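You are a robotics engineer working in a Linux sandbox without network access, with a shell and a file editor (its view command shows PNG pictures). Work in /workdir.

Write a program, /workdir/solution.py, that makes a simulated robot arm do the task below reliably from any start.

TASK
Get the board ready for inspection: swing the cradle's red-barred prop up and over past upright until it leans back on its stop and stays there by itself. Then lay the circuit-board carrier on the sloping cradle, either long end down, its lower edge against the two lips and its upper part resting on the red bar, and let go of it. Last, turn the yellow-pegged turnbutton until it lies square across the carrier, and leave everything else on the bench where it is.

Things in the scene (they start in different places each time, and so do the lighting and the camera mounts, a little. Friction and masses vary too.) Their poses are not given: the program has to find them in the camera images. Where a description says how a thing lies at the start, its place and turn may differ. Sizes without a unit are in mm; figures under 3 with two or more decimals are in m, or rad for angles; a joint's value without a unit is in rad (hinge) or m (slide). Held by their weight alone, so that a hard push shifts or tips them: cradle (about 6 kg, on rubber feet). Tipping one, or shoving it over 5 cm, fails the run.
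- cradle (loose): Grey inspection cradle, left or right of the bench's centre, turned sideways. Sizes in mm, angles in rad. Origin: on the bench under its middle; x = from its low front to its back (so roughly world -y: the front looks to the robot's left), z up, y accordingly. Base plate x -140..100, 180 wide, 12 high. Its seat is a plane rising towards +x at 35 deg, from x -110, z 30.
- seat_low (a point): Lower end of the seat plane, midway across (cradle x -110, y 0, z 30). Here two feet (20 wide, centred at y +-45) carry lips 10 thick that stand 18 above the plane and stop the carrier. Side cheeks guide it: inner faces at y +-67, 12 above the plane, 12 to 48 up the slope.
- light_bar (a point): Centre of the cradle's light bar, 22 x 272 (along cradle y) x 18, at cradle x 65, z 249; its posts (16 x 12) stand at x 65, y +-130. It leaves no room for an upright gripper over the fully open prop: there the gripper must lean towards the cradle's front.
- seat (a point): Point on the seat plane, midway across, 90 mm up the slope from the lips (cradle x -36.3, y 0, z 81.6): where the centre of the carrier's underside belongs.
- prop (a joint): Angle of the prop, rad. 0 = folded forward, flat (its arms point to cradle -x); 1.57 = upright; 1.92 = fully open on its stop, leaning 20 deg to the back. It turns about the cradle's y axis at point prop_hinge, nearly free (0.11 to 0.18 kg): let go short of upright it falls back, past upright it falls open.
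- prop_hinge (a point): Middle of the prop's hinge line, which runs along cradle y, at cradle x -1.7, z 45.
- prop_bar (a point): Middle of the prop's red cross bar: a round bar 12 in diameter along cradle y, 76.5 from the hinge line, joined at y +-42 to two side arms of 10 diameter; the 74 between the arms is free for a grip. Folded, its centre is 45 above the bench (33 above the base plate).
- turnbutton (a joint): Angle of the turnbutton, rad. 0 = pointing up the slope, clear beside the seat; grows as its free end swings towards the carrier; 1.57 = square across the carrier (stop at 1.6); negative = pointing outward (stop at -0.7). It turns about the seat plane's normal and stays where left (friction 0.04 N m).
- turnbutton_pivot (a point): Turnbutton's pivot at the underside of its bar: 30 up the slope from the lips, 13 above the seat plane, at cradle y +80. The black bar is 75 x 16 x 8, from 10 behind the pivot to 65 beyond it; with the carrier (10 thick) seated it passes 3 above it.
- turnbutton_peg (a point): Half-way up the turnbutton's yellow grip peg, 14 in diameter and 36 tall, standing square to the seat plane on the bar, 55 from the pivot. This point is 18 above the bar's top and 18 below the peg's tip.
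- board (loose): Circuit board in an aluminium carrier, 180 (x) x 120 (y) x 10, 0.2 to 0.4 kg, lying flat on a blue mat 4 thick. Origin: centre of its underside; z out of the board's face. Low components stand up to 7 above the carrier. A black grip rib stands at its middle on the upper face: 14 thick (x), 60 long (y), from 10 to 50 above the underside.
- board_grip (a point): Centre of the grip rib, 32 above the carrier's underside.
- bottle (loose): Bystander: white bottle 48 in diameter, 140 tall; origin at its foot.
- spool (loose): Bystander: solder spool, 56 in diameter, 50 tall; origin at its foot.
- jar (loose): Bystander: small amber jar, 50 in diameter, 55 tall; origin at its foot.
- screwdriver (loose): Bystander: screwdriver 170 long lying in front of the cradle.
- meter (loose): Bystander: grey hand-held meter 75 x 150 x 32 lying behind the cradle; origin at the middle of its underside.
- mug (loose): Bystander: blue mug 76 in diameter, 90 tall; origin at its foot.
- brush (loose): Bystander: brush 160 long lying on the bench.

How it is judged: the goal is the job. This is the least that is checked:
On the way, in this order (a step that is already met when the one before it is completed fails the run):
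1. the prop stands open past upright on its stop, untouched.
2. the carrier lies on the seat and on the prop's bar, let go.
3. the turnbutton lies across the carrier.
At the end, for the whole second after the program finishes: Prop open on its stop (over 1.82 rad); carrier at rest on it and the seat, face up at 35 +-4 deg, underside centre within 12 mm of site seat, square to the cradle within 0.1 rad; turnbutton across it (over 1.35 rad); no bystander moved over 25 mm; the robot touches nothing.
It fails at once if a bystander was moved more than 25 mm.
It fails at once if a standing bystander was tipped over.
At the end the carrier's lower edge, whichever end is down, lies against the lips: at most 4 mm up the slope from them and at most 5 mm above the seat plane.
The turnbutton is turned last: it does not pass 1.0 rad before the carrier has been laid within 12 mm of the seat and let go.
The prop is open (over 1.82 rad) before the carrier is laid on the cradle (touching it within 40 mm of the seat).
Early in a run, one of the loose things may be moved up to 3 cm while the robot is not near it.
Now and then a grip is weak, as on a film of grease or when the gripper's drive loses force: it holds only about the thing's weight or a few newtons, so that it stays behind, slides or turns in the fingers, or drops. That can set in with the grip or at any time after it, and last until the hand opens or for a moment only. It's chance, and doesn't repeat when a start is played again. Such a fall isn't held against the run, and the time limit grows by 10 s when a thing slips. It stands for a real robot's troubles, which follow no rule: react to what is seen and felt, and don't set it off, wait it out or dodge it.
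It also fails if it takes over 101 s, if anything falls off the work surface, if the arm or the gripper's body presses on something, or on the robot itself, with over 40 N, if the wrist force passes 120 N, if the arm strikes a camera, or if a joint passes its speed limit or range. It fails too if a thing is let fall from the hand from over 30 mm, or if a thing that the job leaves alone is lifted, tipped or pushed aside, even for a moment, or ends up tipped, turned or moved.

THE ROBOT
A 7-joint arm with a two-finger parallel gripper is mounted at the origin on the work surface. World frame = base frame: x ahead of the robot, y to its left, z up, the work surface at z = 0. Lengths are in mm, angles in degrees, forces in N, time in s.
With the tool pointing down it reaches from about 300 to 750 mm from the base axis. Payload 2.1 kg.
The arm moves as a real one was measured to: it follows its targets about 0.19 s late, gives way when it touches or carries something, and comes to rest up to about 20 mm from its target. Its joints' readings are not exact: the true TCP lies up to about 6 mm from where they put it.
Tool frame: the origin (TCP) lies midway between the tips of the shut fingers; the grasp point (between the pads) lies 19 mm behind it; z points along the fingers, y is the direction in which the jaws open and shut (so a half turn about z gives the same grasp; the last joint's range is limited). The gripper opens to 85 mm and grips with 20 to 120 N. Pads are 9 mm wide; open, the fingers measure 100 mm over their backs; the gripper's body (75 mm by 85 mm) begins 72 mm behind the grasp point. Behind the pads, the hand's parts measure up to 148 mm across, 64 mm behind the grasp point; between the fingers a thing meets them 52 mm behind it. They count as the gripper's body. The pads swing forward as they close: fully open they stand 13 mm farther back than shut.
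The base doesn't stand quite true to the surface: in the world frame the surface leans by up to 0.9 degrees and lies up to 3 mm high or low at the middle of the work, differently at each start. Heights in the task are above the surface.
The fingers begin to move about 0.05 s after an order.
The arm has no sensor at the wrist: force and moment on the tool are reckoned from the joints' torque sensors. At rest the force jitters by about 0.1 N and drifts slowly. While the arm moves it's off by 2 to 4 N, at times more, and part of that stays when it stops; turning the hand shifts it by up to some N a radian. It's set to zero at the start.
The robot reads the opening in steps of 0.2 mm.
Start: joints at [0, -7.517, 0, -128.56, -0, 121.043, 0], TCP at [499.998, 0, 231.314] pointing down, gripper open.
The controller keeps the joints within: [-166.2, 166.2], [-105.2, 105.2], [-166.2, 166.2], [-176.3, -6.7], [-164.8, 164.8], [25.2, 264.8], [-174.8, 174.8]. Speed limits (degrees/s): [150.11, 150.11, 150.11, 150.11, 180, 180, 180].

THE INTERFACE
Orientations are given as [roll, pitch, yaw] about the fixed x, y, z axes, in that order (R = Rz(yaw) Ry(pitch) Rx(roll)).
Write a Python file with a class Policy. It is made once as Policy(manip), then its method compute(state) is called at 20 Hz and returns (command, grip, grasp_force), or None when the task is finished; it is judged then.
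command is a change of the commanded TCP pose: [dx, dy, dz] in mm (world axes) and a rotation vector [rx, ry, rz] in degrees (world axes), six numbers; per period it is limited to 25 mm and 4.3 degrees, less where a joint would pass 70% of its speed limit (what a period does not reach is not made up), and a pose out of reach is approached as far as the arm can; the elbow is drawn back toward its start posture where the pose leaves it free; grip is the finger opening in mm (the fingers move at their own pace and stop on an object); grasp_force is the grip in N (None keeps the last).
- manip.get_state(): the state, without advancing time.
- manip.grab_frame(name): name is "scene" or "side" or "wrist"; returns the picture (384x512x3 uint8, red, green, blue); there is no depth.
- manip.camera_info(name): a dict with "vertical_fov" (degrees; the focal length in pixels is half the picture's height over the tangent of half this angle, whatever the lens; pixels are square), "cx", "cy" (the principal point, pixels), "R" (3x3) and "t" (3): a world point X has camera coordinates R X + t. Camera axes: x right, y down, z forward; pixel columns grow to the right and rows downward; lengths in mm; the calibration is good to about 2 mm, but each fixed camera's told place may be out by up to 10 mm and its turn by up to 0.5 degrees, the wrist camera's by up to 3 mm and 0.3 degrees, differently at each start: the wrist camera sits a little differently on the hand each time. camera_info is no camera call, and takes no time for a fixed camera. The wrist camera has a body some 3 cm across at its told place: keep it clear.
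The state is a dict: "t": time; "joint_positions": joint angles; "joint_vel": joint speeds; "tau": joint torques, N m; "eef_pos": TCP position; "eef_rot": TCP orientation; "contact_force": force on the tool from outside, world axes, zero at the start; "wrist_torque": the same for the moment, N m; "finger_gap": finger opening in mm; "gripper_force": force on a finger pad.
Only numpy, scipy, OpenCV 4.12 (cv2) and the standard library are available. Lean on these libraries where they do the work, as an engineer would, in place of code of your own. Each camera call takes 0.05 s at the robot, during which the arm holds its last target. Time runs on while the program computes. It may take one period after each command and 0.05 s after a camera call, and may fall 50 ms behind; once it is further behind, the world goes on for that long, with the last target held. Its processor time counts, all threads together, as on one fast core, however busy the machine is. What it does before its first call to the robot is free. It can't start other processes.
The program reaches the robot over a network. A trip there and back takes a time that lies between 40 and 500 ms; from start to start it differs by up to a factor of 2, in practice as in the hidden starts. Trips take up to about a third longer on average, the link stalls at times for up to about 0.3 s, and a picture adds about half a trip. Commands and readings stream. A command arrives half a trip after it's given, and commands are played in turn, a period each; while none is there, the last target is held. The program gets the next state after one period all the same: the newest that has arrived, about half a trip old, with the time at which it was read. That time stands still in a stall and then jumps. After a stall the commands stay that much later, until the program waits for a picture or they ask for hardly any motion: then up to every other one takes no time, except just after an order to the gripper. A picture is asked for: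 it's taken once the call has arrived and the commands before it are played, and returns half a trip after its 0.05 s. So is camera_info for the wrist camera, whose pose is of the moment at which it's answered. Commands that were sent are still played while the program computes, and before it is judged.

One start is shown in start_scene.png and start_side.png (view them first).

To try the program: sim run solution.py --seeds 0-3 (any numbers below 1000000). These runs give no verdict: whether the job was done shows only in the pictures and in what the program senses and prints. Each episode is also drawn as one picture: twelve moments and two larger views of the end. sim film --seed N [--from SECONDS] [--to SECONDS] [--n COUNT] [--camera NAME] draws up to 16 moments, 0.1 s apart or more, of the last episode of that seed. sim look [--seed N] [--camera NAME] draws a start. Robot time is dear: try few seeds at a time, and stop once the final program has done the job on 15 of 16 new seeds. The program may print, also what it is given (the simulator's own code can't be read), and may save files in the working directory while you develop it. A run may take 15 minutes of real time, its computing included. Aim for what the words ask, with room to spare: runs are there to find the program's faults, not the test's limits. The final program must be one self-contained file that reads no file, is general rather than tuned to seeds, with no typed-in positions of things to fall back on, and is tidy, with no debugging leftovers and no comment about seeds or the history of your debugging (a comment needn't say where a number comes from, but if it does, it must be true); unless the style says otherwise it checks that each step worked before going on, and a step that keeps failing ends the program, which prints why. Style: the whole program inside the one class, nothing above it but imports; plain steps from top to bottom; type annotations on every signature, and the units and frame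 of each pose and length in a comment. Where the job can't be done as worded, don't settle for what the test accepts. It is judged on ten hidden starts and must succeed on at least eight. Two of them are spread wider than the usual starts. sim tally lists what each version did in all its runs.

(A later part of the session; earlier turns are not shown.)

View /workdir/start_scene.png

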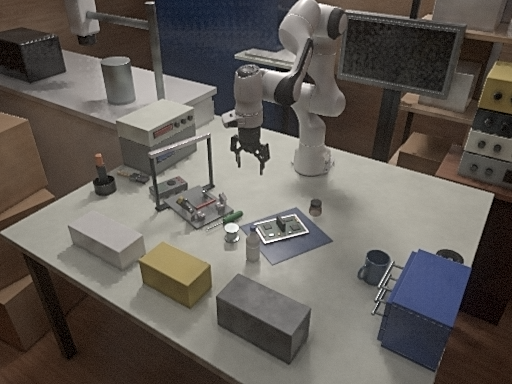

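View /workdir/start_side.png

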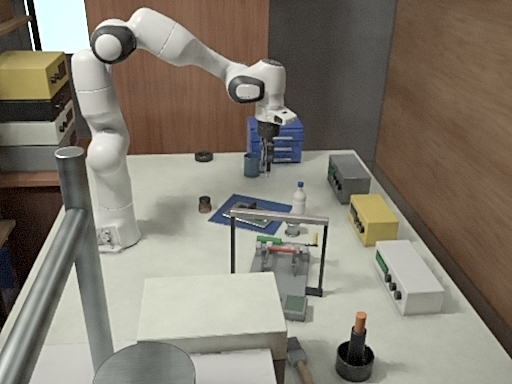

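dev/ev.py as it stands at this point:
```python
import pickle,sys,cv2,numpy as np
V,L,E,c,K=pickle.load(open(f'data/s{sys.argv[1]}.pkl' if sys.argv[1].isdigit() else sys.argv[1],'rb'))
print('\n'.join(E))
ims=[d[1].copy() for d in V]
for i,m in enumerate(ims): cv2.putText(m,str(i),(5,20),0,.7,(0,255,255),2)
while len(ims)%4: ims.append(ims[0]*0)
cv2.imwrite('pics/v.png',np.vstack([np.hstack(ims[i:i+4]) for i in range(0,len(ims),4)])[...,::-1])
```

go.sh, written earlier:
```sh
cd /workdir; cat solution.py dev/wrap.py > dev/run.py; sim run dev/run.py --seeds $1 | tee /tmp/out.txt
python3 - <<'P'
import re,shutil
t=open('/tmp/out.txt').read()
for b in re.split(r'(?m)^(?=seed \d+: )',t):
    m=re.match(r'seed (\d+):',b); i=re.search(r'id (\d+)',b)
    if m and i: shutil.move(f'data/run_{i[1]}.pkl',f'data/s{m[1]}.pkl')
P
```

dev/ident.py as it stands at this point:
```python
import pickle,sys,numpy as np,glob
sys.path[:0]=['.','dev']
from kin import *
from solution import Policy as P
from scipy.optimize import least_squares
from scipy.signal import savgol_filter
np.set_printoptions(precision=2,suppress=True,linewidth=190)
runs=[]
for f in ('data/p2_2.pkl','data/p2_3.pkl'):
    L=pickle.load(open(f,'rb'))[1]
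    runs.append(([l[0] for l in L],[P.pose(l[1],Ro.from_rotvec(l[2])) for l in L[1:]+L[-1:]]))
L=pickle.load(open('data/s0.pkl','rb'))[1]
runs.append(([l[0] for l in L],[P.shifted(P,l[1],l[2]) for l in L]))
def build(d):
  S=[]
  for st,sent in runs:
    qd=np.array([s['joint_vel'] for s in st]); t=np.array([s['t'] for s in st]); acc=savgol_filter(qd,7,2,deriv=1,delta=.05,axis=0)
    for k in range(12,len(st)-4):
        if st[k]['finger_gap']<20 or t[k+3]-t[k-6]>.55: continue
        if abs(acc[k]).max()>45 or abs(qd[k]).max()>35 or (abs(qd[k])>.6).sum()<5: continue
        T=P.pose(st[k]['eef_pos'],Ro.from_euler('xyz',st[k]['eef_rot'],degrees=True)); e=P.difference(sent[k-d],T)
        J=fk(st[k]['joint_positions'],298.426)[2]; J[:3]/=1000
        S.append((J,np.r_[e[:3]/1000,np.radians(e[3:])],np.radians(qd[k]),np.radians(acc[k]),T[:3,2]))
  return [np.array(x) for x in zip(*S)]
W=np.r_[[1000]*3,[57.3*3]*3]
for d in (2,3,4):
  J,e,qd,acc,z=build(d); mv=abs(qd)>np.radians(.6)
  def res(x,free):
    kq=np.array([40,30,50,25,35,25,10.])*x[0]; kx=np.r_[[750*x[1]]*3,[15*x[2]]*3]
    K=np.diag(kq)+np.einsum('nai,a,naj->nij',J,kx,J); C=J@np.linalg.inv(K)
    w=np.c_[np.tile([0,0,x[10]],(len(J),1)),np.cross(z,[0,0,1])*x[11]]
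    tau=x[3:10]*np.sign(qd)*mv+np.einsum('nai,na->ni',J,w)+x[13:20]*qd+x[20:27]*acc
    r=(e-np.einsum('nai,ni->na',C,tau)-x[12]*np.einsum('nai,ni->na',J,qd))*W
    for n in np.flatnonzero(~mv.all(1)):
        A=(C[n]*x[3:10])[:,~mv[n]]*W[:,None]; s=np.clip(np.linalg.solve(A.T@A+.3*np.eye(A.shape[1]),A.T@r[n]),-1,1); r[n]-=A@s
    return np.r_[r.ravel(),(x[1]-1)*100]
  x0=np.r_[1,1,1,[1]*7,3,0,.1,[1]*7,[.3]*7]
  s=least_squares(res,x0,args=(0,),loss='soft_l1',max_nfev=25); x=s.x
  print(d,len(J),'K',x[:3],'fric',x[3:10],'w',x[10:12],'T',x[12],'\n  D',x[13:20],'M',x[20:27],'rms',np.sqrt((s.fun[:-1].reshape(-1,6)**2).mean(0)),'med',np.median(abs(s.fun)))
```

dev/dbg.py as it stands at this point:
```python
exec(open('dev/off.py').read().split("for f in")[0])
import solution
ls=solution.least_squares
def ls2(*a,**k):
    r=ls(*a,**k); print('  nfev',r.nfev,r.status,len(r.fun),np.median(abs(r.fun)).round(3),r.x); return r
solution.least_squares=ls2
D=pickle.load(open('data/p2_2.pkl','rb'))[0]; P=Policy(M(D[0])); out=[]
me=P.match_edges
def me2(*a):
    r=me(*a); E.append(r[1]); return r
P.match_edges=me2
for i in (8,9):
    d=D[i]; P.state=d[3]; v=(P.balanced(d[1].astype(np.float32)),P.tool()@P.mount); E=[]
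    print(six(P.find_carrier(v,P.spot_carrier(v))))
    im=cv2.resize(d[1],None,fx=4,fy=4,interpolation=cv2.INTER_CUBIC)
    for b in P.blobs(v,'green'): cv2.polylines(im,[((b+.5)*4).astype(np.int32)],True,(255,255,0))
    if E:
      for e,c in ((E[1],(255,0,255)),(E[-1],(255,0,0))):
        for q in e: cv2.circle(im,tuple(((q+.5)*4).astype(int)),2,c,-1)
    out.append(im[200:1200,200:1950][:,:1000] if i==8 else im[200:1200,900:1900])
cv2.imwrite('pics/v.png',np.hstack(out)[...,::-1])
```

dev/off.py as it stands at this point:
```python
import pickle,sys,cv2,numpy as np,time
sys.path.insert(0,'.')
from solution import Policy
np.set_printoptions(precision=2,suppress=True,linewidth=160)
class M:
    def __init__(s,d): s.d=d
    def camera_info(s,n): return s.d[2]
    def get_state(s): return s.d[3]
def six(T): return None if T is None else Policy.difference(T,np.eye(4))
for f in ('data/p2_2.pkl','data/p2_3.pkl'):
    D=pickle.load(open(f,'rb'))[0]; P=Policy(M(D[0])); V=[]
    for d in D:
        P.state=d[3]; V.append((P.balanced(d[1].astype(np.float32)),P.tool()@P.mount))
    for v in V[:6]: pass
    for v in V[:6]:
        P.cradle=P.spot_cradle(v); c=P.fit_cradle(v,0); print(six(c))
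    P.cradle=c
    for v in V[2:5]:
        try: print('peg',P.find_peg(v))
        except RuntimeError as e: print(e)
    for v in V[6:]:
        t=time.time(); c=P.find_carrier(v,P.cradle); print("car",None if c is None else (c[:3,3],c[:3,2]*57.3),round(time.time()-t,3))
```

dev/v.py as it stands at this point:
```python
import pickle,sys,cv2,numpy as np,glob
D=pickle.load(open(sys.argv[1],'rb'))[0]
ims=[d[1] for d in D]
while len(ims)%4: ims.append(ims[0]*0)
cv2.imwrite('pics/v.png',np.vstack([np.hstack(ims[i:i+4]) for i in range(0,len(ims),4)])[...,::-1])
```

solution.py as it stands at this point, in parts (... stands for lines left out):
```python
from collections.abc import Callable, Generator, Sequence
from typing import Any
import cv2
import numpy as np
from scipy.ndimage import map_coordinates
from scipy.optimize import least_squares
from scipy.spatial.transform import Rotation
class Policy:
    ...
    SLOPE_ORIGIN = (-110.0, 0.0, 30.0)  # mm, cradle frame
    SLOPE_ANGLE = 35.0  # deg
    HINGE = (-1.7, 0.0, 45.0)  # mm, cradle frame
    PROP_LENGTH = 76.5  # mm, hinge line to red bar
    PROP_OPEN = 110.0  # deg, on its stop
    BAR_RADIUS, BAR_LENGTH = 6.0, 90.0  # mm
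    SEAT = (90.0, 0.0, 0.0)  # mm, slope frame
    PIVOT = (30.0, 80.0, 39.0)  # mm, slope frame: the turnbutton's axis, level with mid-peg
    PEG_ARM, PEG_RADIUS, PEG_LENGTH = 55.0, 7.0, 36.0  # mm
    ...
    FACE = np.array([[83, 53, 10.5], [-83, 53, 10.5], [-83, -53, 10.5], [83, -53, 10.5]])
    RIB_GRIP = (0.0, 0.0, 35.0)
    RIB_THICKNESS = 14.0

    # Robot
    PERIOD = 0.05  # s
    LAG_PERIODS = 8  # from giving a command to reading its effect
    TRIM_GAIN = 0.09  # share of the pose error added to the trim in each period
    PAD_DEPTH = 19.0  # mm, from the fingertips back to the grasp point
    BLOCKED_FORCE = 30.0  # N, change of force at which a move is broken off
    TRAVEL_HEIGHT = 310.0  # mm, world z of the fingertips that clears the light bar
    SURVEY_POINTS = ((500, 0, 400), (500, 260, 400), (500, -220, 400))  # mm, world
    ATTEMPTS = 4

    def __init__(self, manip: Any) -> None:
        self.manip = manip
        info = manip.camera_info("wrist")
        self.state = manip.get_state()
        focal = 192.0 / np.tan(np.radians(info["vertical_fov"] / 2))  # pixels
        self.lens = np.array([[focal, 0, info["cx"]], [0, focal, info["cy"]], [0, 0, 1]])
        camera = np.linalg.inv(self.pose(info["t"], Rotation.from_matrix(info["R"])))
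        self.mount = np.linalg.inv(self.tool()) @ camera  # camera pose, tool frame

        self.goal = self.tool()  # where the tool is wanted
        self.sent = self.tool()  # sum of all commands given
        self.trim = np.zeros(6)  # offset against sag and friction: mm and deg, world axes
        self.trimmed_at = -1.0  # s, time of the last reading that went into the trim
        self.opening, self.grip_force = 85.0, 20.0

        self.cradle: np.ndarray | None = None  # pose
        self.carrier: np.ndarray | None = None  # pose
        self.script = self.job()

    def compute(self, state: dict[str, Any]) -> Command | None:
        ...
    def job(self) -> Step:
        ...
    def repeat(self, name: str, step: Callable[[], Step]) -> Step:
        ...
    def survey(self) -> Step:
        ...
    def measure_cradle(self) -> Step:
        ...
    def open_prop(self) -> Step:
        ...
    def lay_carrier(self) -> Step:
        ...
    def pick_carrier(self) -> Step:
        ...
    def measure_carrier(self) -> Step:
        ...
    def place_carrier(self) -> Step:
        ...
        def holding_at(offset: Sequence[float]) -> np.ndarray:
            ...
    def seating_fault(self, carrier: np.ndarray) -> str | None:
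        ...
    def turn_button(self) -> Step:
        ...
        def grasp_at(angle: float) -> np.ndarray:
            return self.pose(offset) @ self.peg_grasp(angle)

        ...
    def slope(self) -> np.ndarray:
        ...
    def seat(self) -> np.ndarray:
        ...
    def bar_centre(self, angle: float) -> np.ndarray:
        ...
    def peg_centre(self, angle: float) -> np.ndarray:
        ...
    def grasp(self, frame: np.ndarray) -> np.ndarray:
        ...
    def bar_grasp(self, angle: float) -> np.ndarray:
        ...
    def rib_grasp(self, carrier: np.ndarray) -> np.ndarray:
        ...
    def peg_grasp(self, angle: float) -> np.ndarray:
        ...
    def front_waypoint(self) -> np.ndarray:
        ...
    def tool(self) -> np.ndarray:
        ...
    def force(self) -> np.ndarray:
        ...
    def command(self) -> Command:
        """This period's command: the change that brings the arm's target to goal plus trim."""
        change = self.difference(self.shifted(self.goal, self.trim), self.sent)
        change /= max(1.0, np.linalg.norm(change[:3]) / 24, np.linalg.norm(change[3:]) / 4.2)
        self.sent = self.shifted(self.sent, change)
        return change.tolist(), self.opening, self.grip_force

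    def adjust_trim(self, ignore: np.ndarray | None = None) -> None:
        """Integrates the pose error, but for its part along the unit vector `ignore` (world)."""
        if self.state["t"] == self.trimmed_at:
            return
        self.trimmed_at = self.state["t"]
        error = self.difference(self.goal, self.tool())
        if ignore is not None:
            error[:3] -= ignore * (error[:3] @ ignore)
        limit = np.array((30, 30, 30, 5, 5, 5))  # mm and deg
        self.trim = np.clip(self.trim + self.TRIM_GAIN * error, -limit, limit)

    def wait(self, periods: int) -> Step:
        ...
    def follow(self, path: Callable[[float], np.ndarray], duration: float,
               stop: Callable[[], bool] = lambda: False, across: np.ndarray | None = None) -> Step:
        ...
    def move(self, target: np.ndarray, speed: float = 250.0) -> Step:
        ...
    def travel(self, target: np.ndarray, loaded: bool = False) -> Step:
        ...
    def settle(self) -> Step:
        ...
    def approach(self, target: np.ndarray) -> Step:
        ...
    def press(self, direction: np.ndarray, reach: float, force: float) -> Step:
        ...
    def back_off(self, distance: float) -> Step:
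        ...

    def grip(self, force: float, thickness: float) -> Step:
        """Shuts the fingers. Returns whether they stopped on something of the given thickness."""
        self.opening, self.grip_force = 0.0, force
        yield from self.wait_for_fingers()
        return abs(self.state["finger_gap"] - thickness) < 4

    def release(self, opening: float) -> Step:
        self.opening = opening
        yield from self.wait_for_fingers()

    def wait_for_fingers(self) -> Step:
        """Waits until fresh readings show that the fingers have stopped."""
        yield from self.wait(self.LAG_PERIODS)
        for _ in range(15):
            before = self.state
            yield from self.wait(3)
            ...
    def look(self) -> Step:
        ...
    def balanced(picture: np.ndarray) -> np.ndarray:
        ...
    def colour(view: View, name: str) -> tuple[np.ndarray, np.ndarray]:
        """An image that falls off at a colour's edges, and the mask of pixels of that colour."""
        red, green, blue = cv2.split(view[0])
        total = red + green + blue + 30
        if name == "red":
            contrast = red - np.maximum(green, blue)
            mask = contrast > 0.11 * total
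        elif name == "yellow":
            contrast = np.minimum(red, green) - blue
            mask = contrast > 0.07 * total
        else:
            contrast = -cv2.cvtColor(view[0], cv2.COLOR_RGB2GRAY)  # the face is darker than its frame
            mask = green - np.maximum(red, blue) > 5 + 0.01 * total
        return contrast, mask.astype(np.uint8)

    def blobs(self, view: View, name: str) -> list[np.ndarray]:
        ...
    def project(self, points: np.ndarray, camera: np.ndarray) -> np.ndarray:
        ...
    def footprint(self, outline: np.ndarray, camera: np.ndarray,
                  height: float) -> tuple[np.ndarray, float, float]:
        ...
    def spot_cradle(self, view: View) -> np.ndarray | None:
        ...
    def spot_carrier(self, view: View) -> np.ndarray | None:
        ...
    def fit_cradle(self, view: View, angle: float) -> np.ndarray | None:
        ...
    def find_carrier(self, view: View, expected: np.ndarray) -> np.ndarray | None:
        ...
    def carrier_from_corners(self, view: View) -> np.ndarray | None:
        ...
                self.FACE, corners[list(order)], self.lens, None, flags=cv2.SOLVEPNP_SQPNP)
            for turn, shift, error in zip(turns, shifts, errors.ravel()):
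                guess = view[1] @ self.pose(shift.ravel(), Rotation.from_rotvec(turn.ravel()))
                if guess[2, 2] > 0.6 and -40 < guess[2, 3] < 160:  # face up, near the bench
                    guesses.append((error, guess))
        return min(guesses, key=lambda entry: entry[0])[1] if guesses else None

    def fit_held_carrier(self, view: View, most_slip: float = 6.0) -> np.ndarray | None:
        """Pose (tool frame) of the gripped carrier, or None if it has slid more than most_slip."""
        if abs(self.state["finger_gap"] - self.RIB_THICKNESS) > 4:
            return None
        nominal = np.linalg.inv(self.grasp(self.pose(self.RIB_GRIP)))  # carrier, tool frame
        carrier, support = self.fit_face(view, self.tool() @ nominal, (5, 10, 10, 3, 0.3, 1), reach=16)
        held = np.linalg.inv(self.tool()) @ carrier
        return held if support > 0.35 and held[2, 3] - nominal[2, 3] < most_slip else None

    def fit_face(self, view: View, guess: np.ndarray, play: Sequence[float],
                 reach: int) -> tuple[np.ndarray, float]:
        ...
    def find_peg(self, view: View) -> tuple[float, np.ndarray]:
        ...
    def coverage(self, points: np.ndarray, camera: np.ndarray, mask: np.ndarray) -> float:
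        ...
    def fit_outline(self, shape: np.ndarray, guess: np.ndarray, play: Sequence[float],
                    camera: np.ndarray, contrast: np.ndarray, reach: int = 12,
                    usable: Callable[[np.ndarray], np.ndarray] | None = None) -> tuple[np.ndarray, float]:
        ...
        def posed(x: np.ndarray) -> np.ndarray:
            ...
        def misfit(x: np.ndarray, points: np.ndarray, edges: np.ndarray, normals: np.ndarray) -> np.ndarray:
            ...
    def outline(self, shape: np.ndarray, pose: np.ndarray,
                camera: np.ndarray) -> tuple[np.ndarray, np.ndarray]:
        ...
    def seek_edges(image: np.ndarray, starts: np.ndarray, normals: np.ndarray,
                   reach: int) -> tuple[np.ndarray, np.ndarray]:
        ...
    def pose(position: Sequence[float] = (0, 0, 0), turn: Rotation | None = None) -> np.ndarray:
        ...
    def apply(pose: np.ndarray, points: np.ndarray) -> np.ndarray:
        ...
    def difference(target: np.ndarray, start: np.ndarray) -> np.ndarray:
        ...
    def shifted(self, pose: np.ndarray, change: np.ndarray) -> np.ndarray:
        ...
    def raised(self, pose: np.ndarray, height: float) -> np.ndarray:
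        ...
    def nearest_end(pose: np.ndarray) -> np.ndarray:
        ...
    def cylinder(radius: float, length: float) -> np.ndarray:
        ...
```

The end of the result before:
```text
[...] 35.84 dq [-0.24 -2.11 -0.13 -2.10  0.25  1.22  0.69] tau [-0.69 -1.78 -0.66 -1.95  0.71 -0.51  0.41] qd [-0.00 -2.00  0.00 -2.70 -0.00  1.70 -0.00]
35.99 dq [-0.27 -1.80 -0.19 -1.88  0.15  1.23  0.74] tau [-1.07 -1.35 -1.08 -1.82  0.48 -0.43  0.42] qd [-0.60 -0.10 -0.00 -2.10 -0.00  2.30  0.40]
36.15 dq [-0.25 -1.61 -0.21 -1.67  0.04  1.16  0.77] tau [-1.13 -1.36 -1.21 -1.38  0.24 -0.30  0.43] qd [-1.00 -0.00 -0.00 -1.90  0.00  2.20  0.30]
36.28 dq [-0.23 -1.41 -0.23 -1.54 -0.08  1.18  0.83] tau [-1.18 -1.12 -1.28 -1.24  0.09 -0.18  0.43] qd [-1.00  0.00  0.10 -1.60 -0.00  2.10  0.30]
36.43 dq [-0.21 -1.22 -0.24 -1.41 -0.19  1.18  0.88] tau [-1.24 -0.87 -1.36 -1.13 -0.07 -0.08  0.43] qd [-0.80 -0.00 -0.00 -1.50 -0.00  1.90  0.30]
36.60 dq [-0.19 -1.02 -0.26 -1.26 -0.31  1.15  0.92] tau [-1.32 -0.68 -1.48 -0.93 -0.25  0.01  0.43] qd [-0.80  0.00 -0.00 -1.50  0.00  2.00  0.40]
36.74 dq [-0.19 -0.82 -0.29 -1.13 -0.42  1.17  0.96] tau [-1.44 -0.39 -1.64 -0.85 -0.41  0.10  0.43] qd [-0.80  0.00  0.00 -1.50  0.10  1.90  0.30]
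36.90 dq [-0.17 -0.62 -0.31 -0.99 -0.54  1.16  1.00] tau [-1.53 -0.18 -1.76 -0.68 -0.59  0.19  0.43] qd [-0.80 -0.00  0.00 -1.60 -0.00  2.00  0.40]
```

```bash
cd /workdir; cat > dev/ident3.py <<'E'
exec(open('dev/ident.py').read().split('def build')[0])
kq=np.array([40,30,50,25,35,25,10.]); kx=np.r_[[750]*3,[15]*3]
for d in (3,4,5):
  S=[]
  for st,sent in runs:
    qd=np.array([s['joint_vel'] for s in st]); t=np.array([s['t'] for s in st])
    for k in range(12,len(st)-4):
        if st[k]['finger_gap']<20 or abs(qd[k]).max()>10 or abs(P.difference(sent[k-d+1],sent[k-d-2])).max()>3.5: continue
        T=P.pose(st[k]['eef_pos'],Ro.from_euler('xyz',st[k]['eef_rot'],degrees=True)); e=P.difference(sent[k-d],T)
        J=fk(st[k]['joint_positions'],298.426)[2]; J[:3]/=1000; ev=np.r_[e[:3]/1000,np.radians(e[3:])]
        tau=kq*(np.linalg.pinv(J)@ev)+J.T@(kx*ev); n=np.linalg.svd(J)[2][-1]
        S.append((J,tau,qd[k],n,T[:3,2]))
  J,tau,qd,n,z=[np.array(x) for x in zip(*S)]; mv=abs(qd)>.45
  def res(x):
    w=np.c_[np.tile([0,0,x[7]],(len(J),1)),np.cross(z,[0,0,1])*x[8]]
    r=(tau-x[:7]*np.sign(qd)-np.einsum('nai,na->ni',J,w)-x[9:16]*np.radians(qd)-x[16:23])*mv
    a=kq*n*mv; r=r-a*((a*r).sum(1)/((a*a).sum(1)+30))[:,None]
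    return np.r_[r[mv],x[16:23]*.5]
  s=least_squares(res,np.zeros(23),loss='soft_l1',f_scale=.2); x=s.x
  print(d,len(J),mv.sum(0),'fric',x[:7],'w',x[7:9],'\n D',x[9:16],'off',x[16:],np.median(abs(s.fun)),np.std(s.fun))
for i in range(7):
    print(i+1,[np.percentile(tau[(qd[:,i]*sg>.45)&(qd[:,i]*sg<3),i],[15,50,85]) for sg in (1,-1)])
E
python3 dev/ident3.py
```

```text
3 635 [302 182 316 175  53 162 109] fric [0.36 0.72 1.18 1.73 0.79 1.06 0.43] w [12.99 -2.32] 
 D [15.22 12.58 26.8   1.09 21.64 -0.71  1.57] off [ 0.09  4.56  1.07 -4.4   0.54 -1.2   0.02] 0.26271597586636997 1.133259061690573
4 666 [311 181 325 177  56 163 113] fric [0.53 0.71 1.4  1.69 0.95 1.06 0.43] w [12.95 -2.48] 
 D [10.22 11.74 20.59  1.65 11.82 -0.2   1.66] off [ 0.07  4.5   1.09 -4.37  0.5  -1.22  0.02] 0.2522389978914701 1.0642465587828063
5 693 [317 178 330 176  58 162 117] fric [0.58 0.88 1.4  1.66 0.93 1.07 0.41] w [11.13 -2.02] 
 D [ 5.82  6.4  16.41  1.8  11.93  0.43  1.89] off [ 0.3   3.55  0.73 -3.55  0.53 -1.08  0.01] 0.23929319106466207 0.9952509386573732
1 [array([-0.39,  0.23,  0.92]), array([-0.87,  0.29,  1.44])]
2 [array([-3.39, -2.36,  0.88]), array([-5.  , -3.69, -3.13])]
3 [array([-0.49,  0.69,  2.11]), array([-0.94, -0.18,  0.42])]
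4 [array([2.4 , 3.2 , 4.38]), array([-2.55, -0.21,  0.44])]
5 [array([0.47, 1.32, 1.83]), array([-1.85, -0.75, -0.34])]
6 [array([0.28, 0.66, 1.29]), array([-2.02, -1.56, -0.65])]
7 [array([0.4 , 0.45, 0.55]), array([-0.48, -0.4 , -0.33])]
```

```bash
cd /workdir; sed -i 's/\[P.shifted(P,l\[1\],l\[2\]) for l in L\]/[P.shifted(P,l[1],l[2]+np.array([.6,0,4.55,0,-.515,0])) for l in L]/' dev/ident.py; sed -i 's/x\[16:23\]\*.5\]/x[16:23]*.5,x[7:9]*3]/' dev/ident3.py; python3 dev/ident3.py
```

```text
3 635 [302 182 316 175  53 162 109] fric [0.31 0.42 1.13 1.64 0.67 1.18 0.42] w [3.4  0.33] 
 D [14.19  5.75 24.03  3.78 23.95  0.01  1.72] off [ 0.82 -1.31  0.06  0.04  0.59 -0.22  0.02] 0.23135624179300274 0.9596524470553702
4 666 [311 181 325 177  56 163 113] fric [0.47 0.43 1.34 1.62 0.88 1.19 0.42] w [3.37 0.26] 
 D [ 9.7   5.96 18.56  4.   12.    0.21  1.78] off [ 0.67 -1.36  0.24  0.05  0.54 -0.23  0.03] 0.22717862155554758 0.8928926960152546
5 693 [317 178 330 176  58 162 117] fric [0.54 0.47 1.36 1.63 0.86 1.21 0.4 ] w [3.26 0.18] 
 D [ 5.7   3.9  15.24  3.7  12.41  0.53  1.96] off [ 0.81 -1.42 -0.02  0.11  0.52 -0.23  0.02] 0.2117693893145971 0.8277537460035729
1 [array([-0.39,  0.23,  0.95]), array([-0.82,  0.31,  1.44])]
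2 [array([-3.55, -2.76, -1.49]), array([-5.07, -3.71, -3.15])]
3 [array([-0.49,  0.69,  2.05]), array([-1.15, -0.34,  0.38])]
4 [array([2.62, 3.28, 4.67]), array([-1.1 , -0.16,  0.44])]
5 [array([0.47, 1.17, 1.54]), array([-2.28, -0.85, -0.43])]
6 [array([0.43, 1.13, 1.49]), array([-1.97, -1.23, -0.63])]
7 [array([0.42, 0.47, 0.55]), array([-0.47, -0.38, -0.24])]
```

```bash
cd /workdir; python3 - <<'E'
s=open('solution.py').read()
s=s.replace('''    PAD_DEPTH =''','''    # Per joint: link offset a and d (m) and twist (deg), as modified Denavit-Hartenberg parameters
    LINKS = ((0, 0.333, 0), (0, 0, -90), (0, 0.316, 90), (0.0825, 0, 90), (-0.0825, 0.384, -90),
             (0, 0, 90), (0.088, 0, 90))
    JOINT_STIFFNESS = np.diag((40, 30, 50, 25, 35, 25, 10))  # N m/rad
    TOOL_STIFFNESS = np.diag((750, 750, 750, 15, 15, 15))  # N/m and N m/rad
    JOINT_FRICTION = np.array((0.45, 0.45, 0.8, 1.35, 0.7, 0.95, 0.35))  # N m, a little too low
    PAD_DEPTH =''')
s=s.replace('''        change = self.difference(self.shifted(self.goal, self.trim), self.sent)
''','''        target = self.shifted(self.goal, self.trim + self.friction_lead())
        change = self.difference(target, self.sent)
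''').replace("the change that brings the arm's target to goal plus trim.","the change of the arm's target that brings the tool to the goal.")
s=s.replace('''    def adjust_trim''','''    def jacobian(self) -> np.ndarray:
        """Motion of the tool (m and rad, world axes) per rad of each joint."""
        tip, frame, columns = np.asarray(self.state["eef_pos"]) / 1000, np.eye(4), []
        for (a, d, twist), angle in zip(self.LINKS, self.state["joint_positions"]):
            turn = Rotation.from_euler("XZ", (twist, angle), degrees=True)
            frame = frame @ self.pose((a, 0, 0), turn) @ self.pose((0, 0, d))
            columns.append(np.r_[np.cross(frame[:3, 2], tip - frame[:3, 3]), frame[:3, 2]])
        return np.array(columns).T

    def friction_lead(self) -> np.ndarray:
        """Offset of the target (mm and deg, world) that nearly cancels the joints' friction.

        The arm is soft, and would otherwise stick several mm short of the goal.
        """
        jacobian = self.jacobian()
        units = np.repeat((1000, np.degrees(1)), 3)
        shortfall = np.linalg.pinv(jacobian) @ (self.difference(self.goal, self.tool()) / units)
        torques = self.JOINT_FRICTION * np.clip(np.degrees(shortfall) / 0.2, -1, 1)
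        stiffness = self.JOINT_STIFFNESS + jacobian.T @ self.TOOL_STIFFNESS @ jacobian
        return units * (jacobian @ np.linalg.solve(stiffness, torques))

    def adjust_trim''')
s=s.replace('TRIM_GAIN = 0.09','TRIM_GAIN = 0.06').replace('offset against sag and friction','offset against sag')
s=s.replace('''    def release(self, opening: float) -> Step:
''','''    def release(self, opening: float) -> Step:
        """Takes the strain off the arm, so that it does not spring away, and opens the fingers."""
        self.goal = self.tool()
        yield from self.wait(4)
''')
s=s.replace('thickness) < 4','thickness) < 5').replace('RIB_THICKNESS) > 4','RIB_THICKNESS) > 5')
s=s.replace('''            return self.pose(offset) @ self.peg_grasp(angle)''','''            """Tool pose on the peg. The offset fades as the hand turns to the seat's own yaw."""
            return self.pose(offset * (90 - angle) / max(90 - start, 45)) @ self.peg_grasp(angle)''')
s=s.replace("45, 5.0)","45, 4.0)").replace("25, 10.0)","30, 7.0)")
open('solution.py','w').write(s)
E
cat > dev/held.py <<'E'
exec(open('dev/off.py').read().split("for f in")[0])
D=pickle.load(open('data/p2_2.pkl','rb'))[0]; P=Policy(M(D[0]))
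for seed in sys.argv[1:]:
  V=pickle.load(open(f'data/s{seed}.pkl','rb'))[0]
  for d in V:
    if d[3]['finger_gap']>20: continue
    P.state=d[3]; v=(d[1].astype(np.float32),d[2]); nominal=np.linalg.inv(P.grasp(P.pose(P.RIB_GRIP))); g=P.tool()@nominal
    c=P.colour(v,'green')[0]
    for play,us in (((5,10,10,3,0,1),None),((5,10,10,3,2,1),None),((5,10,10,3,0,1),lambda p:abs(p[:,1])>37)):
        p,u=P.fit_outline(P.FACE,g,play,v[1],c,14,us); print(seed,play,us is None,round(u,2),six(np.linalg.inv(g)@p))
E
python3 dev/held.py 0
```

```text
0 (5, 10, 10, 3, 0, 1) True 0.69 [-1.08  1.07  3.54  1.45 -0.    0.2 ]
0 (5, 10, 10, 3, 2, 1) True 0.7 [0.71 1.02 4.24 1.54 3.7  0.52]
0 (5, 10, 10, 3, 0, 1) False 0.59 [-1.09  1.34  5.12  3.3  -0.    0.21]
0 (5, 10, 10, 3, 0, 1) True 0.68 [ 4.07  2.1  -7.07  0.81  0.    0.19]
0 (5, 10, 10, 3, 2, 1) True 0.68 [ 4.08  2.07 -7.09  0.68  0.02  0.18]
0 (5, 10, 10, 3, 0, 1) False 0.6 [-1.24  1.28  5.35  3.26 -0.    0.22]
```

```bash
cd /workdir; cat > dev/ov.py <<'E'
exec(open('dev/off.py').read().split("for f in")[0])
D=pickle.load(open('data/p2_2.pkl','rb'))[0]; P=Policy(M(D[0])); out=[]
V=pickle.load(open(f'data/s0.pkl','rb'))[0]
for d in V[5:7]:
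    P.state=d[3]; v=(d[1].astype(np.float32),d[2]); nominal=np.linalg.inv(P.grasp(P.pose(P.RIB_GRIP))); g=P.tool()@nominal
    im=cv2.resize(d[1],None,fx=4,fy=4,interpolation=cv2.INTER_CUBIC)
    for T,c in ((g,(255,0,0)),(g@P.shifted(np.eye(4),np.array([-1.08,1.07,3.54,1.45,0,.2])),(255,255,0))):
      for sh in (P.FACE,np.sign(P.FACE)*[90,60,10],np.sign(P.FACE)*[7,30,50]):
        cv2.polylines(im,[((P.project(P.apply(T,sh),d[2])+.5)*4).astype(np.int32)],True,c)
    out.append(im[480:1420,200:1800])
cv2.imwrite('pics/v.png',np.vstack(out)[...,::-1])
E
python3 dev/ov.py
```

View /workdir/pics/v.png

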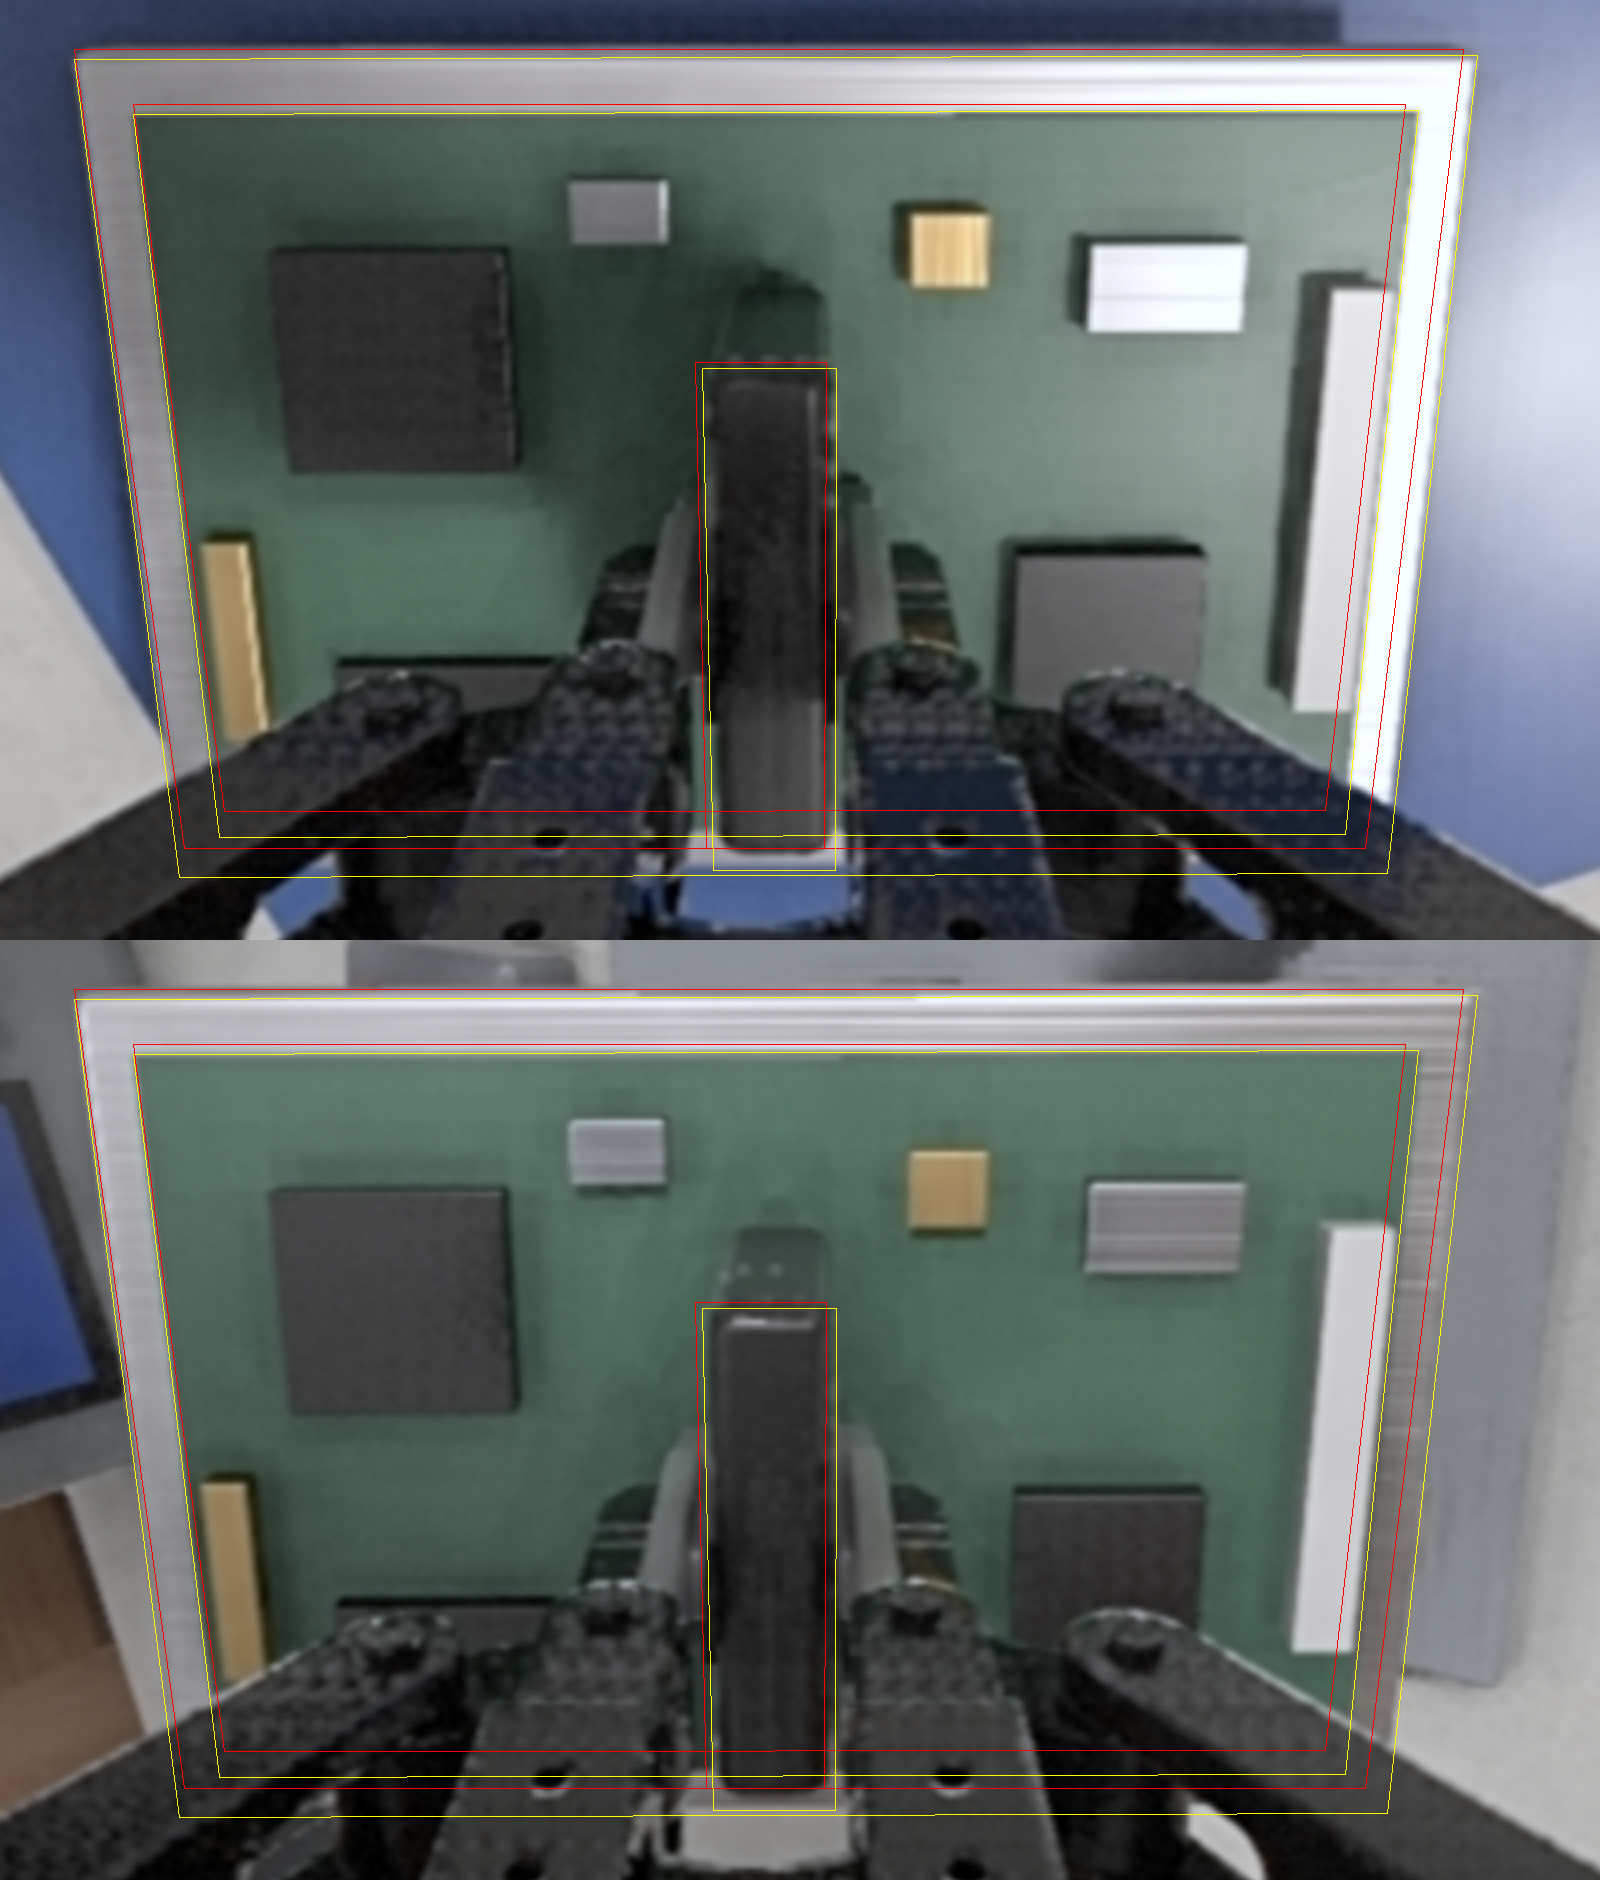

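```bash
cd /workdir; python3 - <<'E'
s=open('solution.py').read()
a=s.index('            contrast = -cv2.cvt'); b=s.index('        return contrast, mask')
s=s[:a]+'''            excess = green - np.maximum(red, blue)
            contrast = excess - total / 3  # the face is also darker than its aluminium frame
            mask = excess > 5 + 0.01 * total
'''+s[b:]
s=s.replace('(5, 10, 10, 3, 0.3, 1), reach=16','(2, 10, 10, 0, 0, 1), reach=18').replace('and held[2, 3] - nominal[2, 3] < most_slip','and abs(held[2, 3] - nominal[2, 3]) < most_slip').replace('most_slip: float = 6.0','most_slip: float = 7.0')
open('solution.py','w').write(s)
E
sed -i 's/for play,us in .*/for play,us in (((2,10,10,0,0,1),lambda p:abs(p[:,1])>37),):/' dev/held.py; python3 dev/held.py 0; python3 dev/off.py | grep car; bash dev/go.sh 1; python3 dev/ev.py 1
```

View /workdir/pics/v.png

```text
0 (2, 10, 10, 0, 0, 1) False 0.58 [-0.36  0.58  4.39 -0.   -0.    0.21]
0 (2, 10, 10, 0, 0, 1) False 0.59 [-1.35  0.7   3.1   0.    0.    0.24]
car (array([567.6 , 173.08,   2.14]), array([-0.26,  1.03, 57.29])) 0.044
car (array([566.06, 174.57,   3.87]), array([-0.36,  0.74, 57.29])) 0.043
car (array([566.  , 173.37,   2.05]), array([ 1.15,  2.49, 57.23])) 0.05
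car (array([565.73, 175.66,   3.98]), array([-0.34,  0.48, 57.3 ])) 0.056
car (array([562.59, 176.66,   4.28]), array([ 0.14,  0.62, 57.3 ])) 0.055
car (array([ 468.95, -317.59,   -2.5 ]), array([-1.37,  1.85, 57.25])) 0.038
car (array([ 469.38, -314.62,   -0.71]), array([-1.23,  2.03, 57.25])) 0.042
car (array([ 469.88, -312.81,    9.55]), array([ 4.89,  1.75, 57.06])) 0.053
car (array([ 468.51, -314.35,    0.24]), array([-0.72,  1.24, 57.28])) 0.034
car (array([ 468.14, -314.11,    0.75]), array([-0.75,  0.97, 57.29])) 0.034
seed 1: ran (33.46 s, 0.07 s of it while the program computed)
  peaks (forces smoothed over 0.04 s; joint_speed as a share of its limit): {'wrist_N': 25.98, 'joint_speed': 0.67}
  printed:
    Stopped at 32.0 s: the arm ran into something
    id 292424
seed 1 drawn, picture: /workdir/pics/film_6_1.png
1 run
1.6 look 0 q [  -0.  -10.   -0. -107.    0.   96.   -0.]
3.5 look 1 q [ 16.   2.  12. -93.  -0.  95.  28.]
6.6 look 2 q [  41.   15.    8. -120.  -19.  125.   43.]
6.6    fit 40 sup 0.95 [-1.4 -2.6  3.8  0.   0.   0.2]
10.4 settle -> None err(tool) [ 1.2 -1.3  1.5] [-0.   0.2  0.1] F(tool) [ 1.9 -2.  -1.9] gap 38.08 gf 0
10.4 approach -> True err(tool) [ 1.2 -1.3  1.5] [-0.   0.2  0.1] F(tool) [ 1.9 -2.  -1.9] gap 38.08 gf 0
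10.9 grip -> True err(tool) [ 0.9 -2.3  0.6] [ 0.2 -0.   0.1] F(tool) [ 4.2 -2.1  0.3] gap 10.23 gf 22
15.4 release -> None err(tool) [ 0.3 -1.5 -1.5] [ 0.1  0.1 -0.1] F(tool) [ 1.5 -2.4 -2.7] gap 34.03 gf 0
16.2 back_off -> None err(tool) [ 4.2 -1.4 24.3] [-0.9 -0.7  0.1] F(tool) [ 2.1 -2.3 -3.4] gap 34.03 gf 0
17.5 look 3 q [  61.   21.   -3. -100.  -26.   96.   48.]
17.5    fit 40 sup 0.99 [ 5.5  2.8 -2.   0.   0.  -0.3]
21.9 look 4 q [  16.    4.  -29. -125.    3.  128. -114.]
21.9    fit 4 sup 0.95 [-0.7  8.  -1.4 -0.8 -0.2  0.2]
21.9    fit 4 sup 0.95 [-0.3 -0.1 -1.4 -0.8 -0.2  0. ]
21.9    fit 4 sup 0.95 [-0.   1.5  4.6  0.2 -1.4 -0. ]
26.4 settle -> None err(tool) [-0.3  0.   1.1] [ 0.2 -0.1 -0. ] F(tool) [8.7 3.1 0.7] gap 48.08 gf 0
26.4 approach -> True err(tool) [-0.3  0.   1.1] [ 0.2 -0.1 -0. ] F(tool) [8.7 3.1 0.7] gap 48.08 gf 0
27.2 grip -> True err(tool) [-0.7  1.1  0.1] [-0.2 -0.1 -0. ] F(tool) [7.9 2.4 0.3] gap 11.19 gf 98
28.7 look 5 q [  -8.   16.   -3. -130.   -0.  147. -111.]
28.7    fit 4 sup 0.59 [1.6 3.  2.4 0.  0.  0.6]
```

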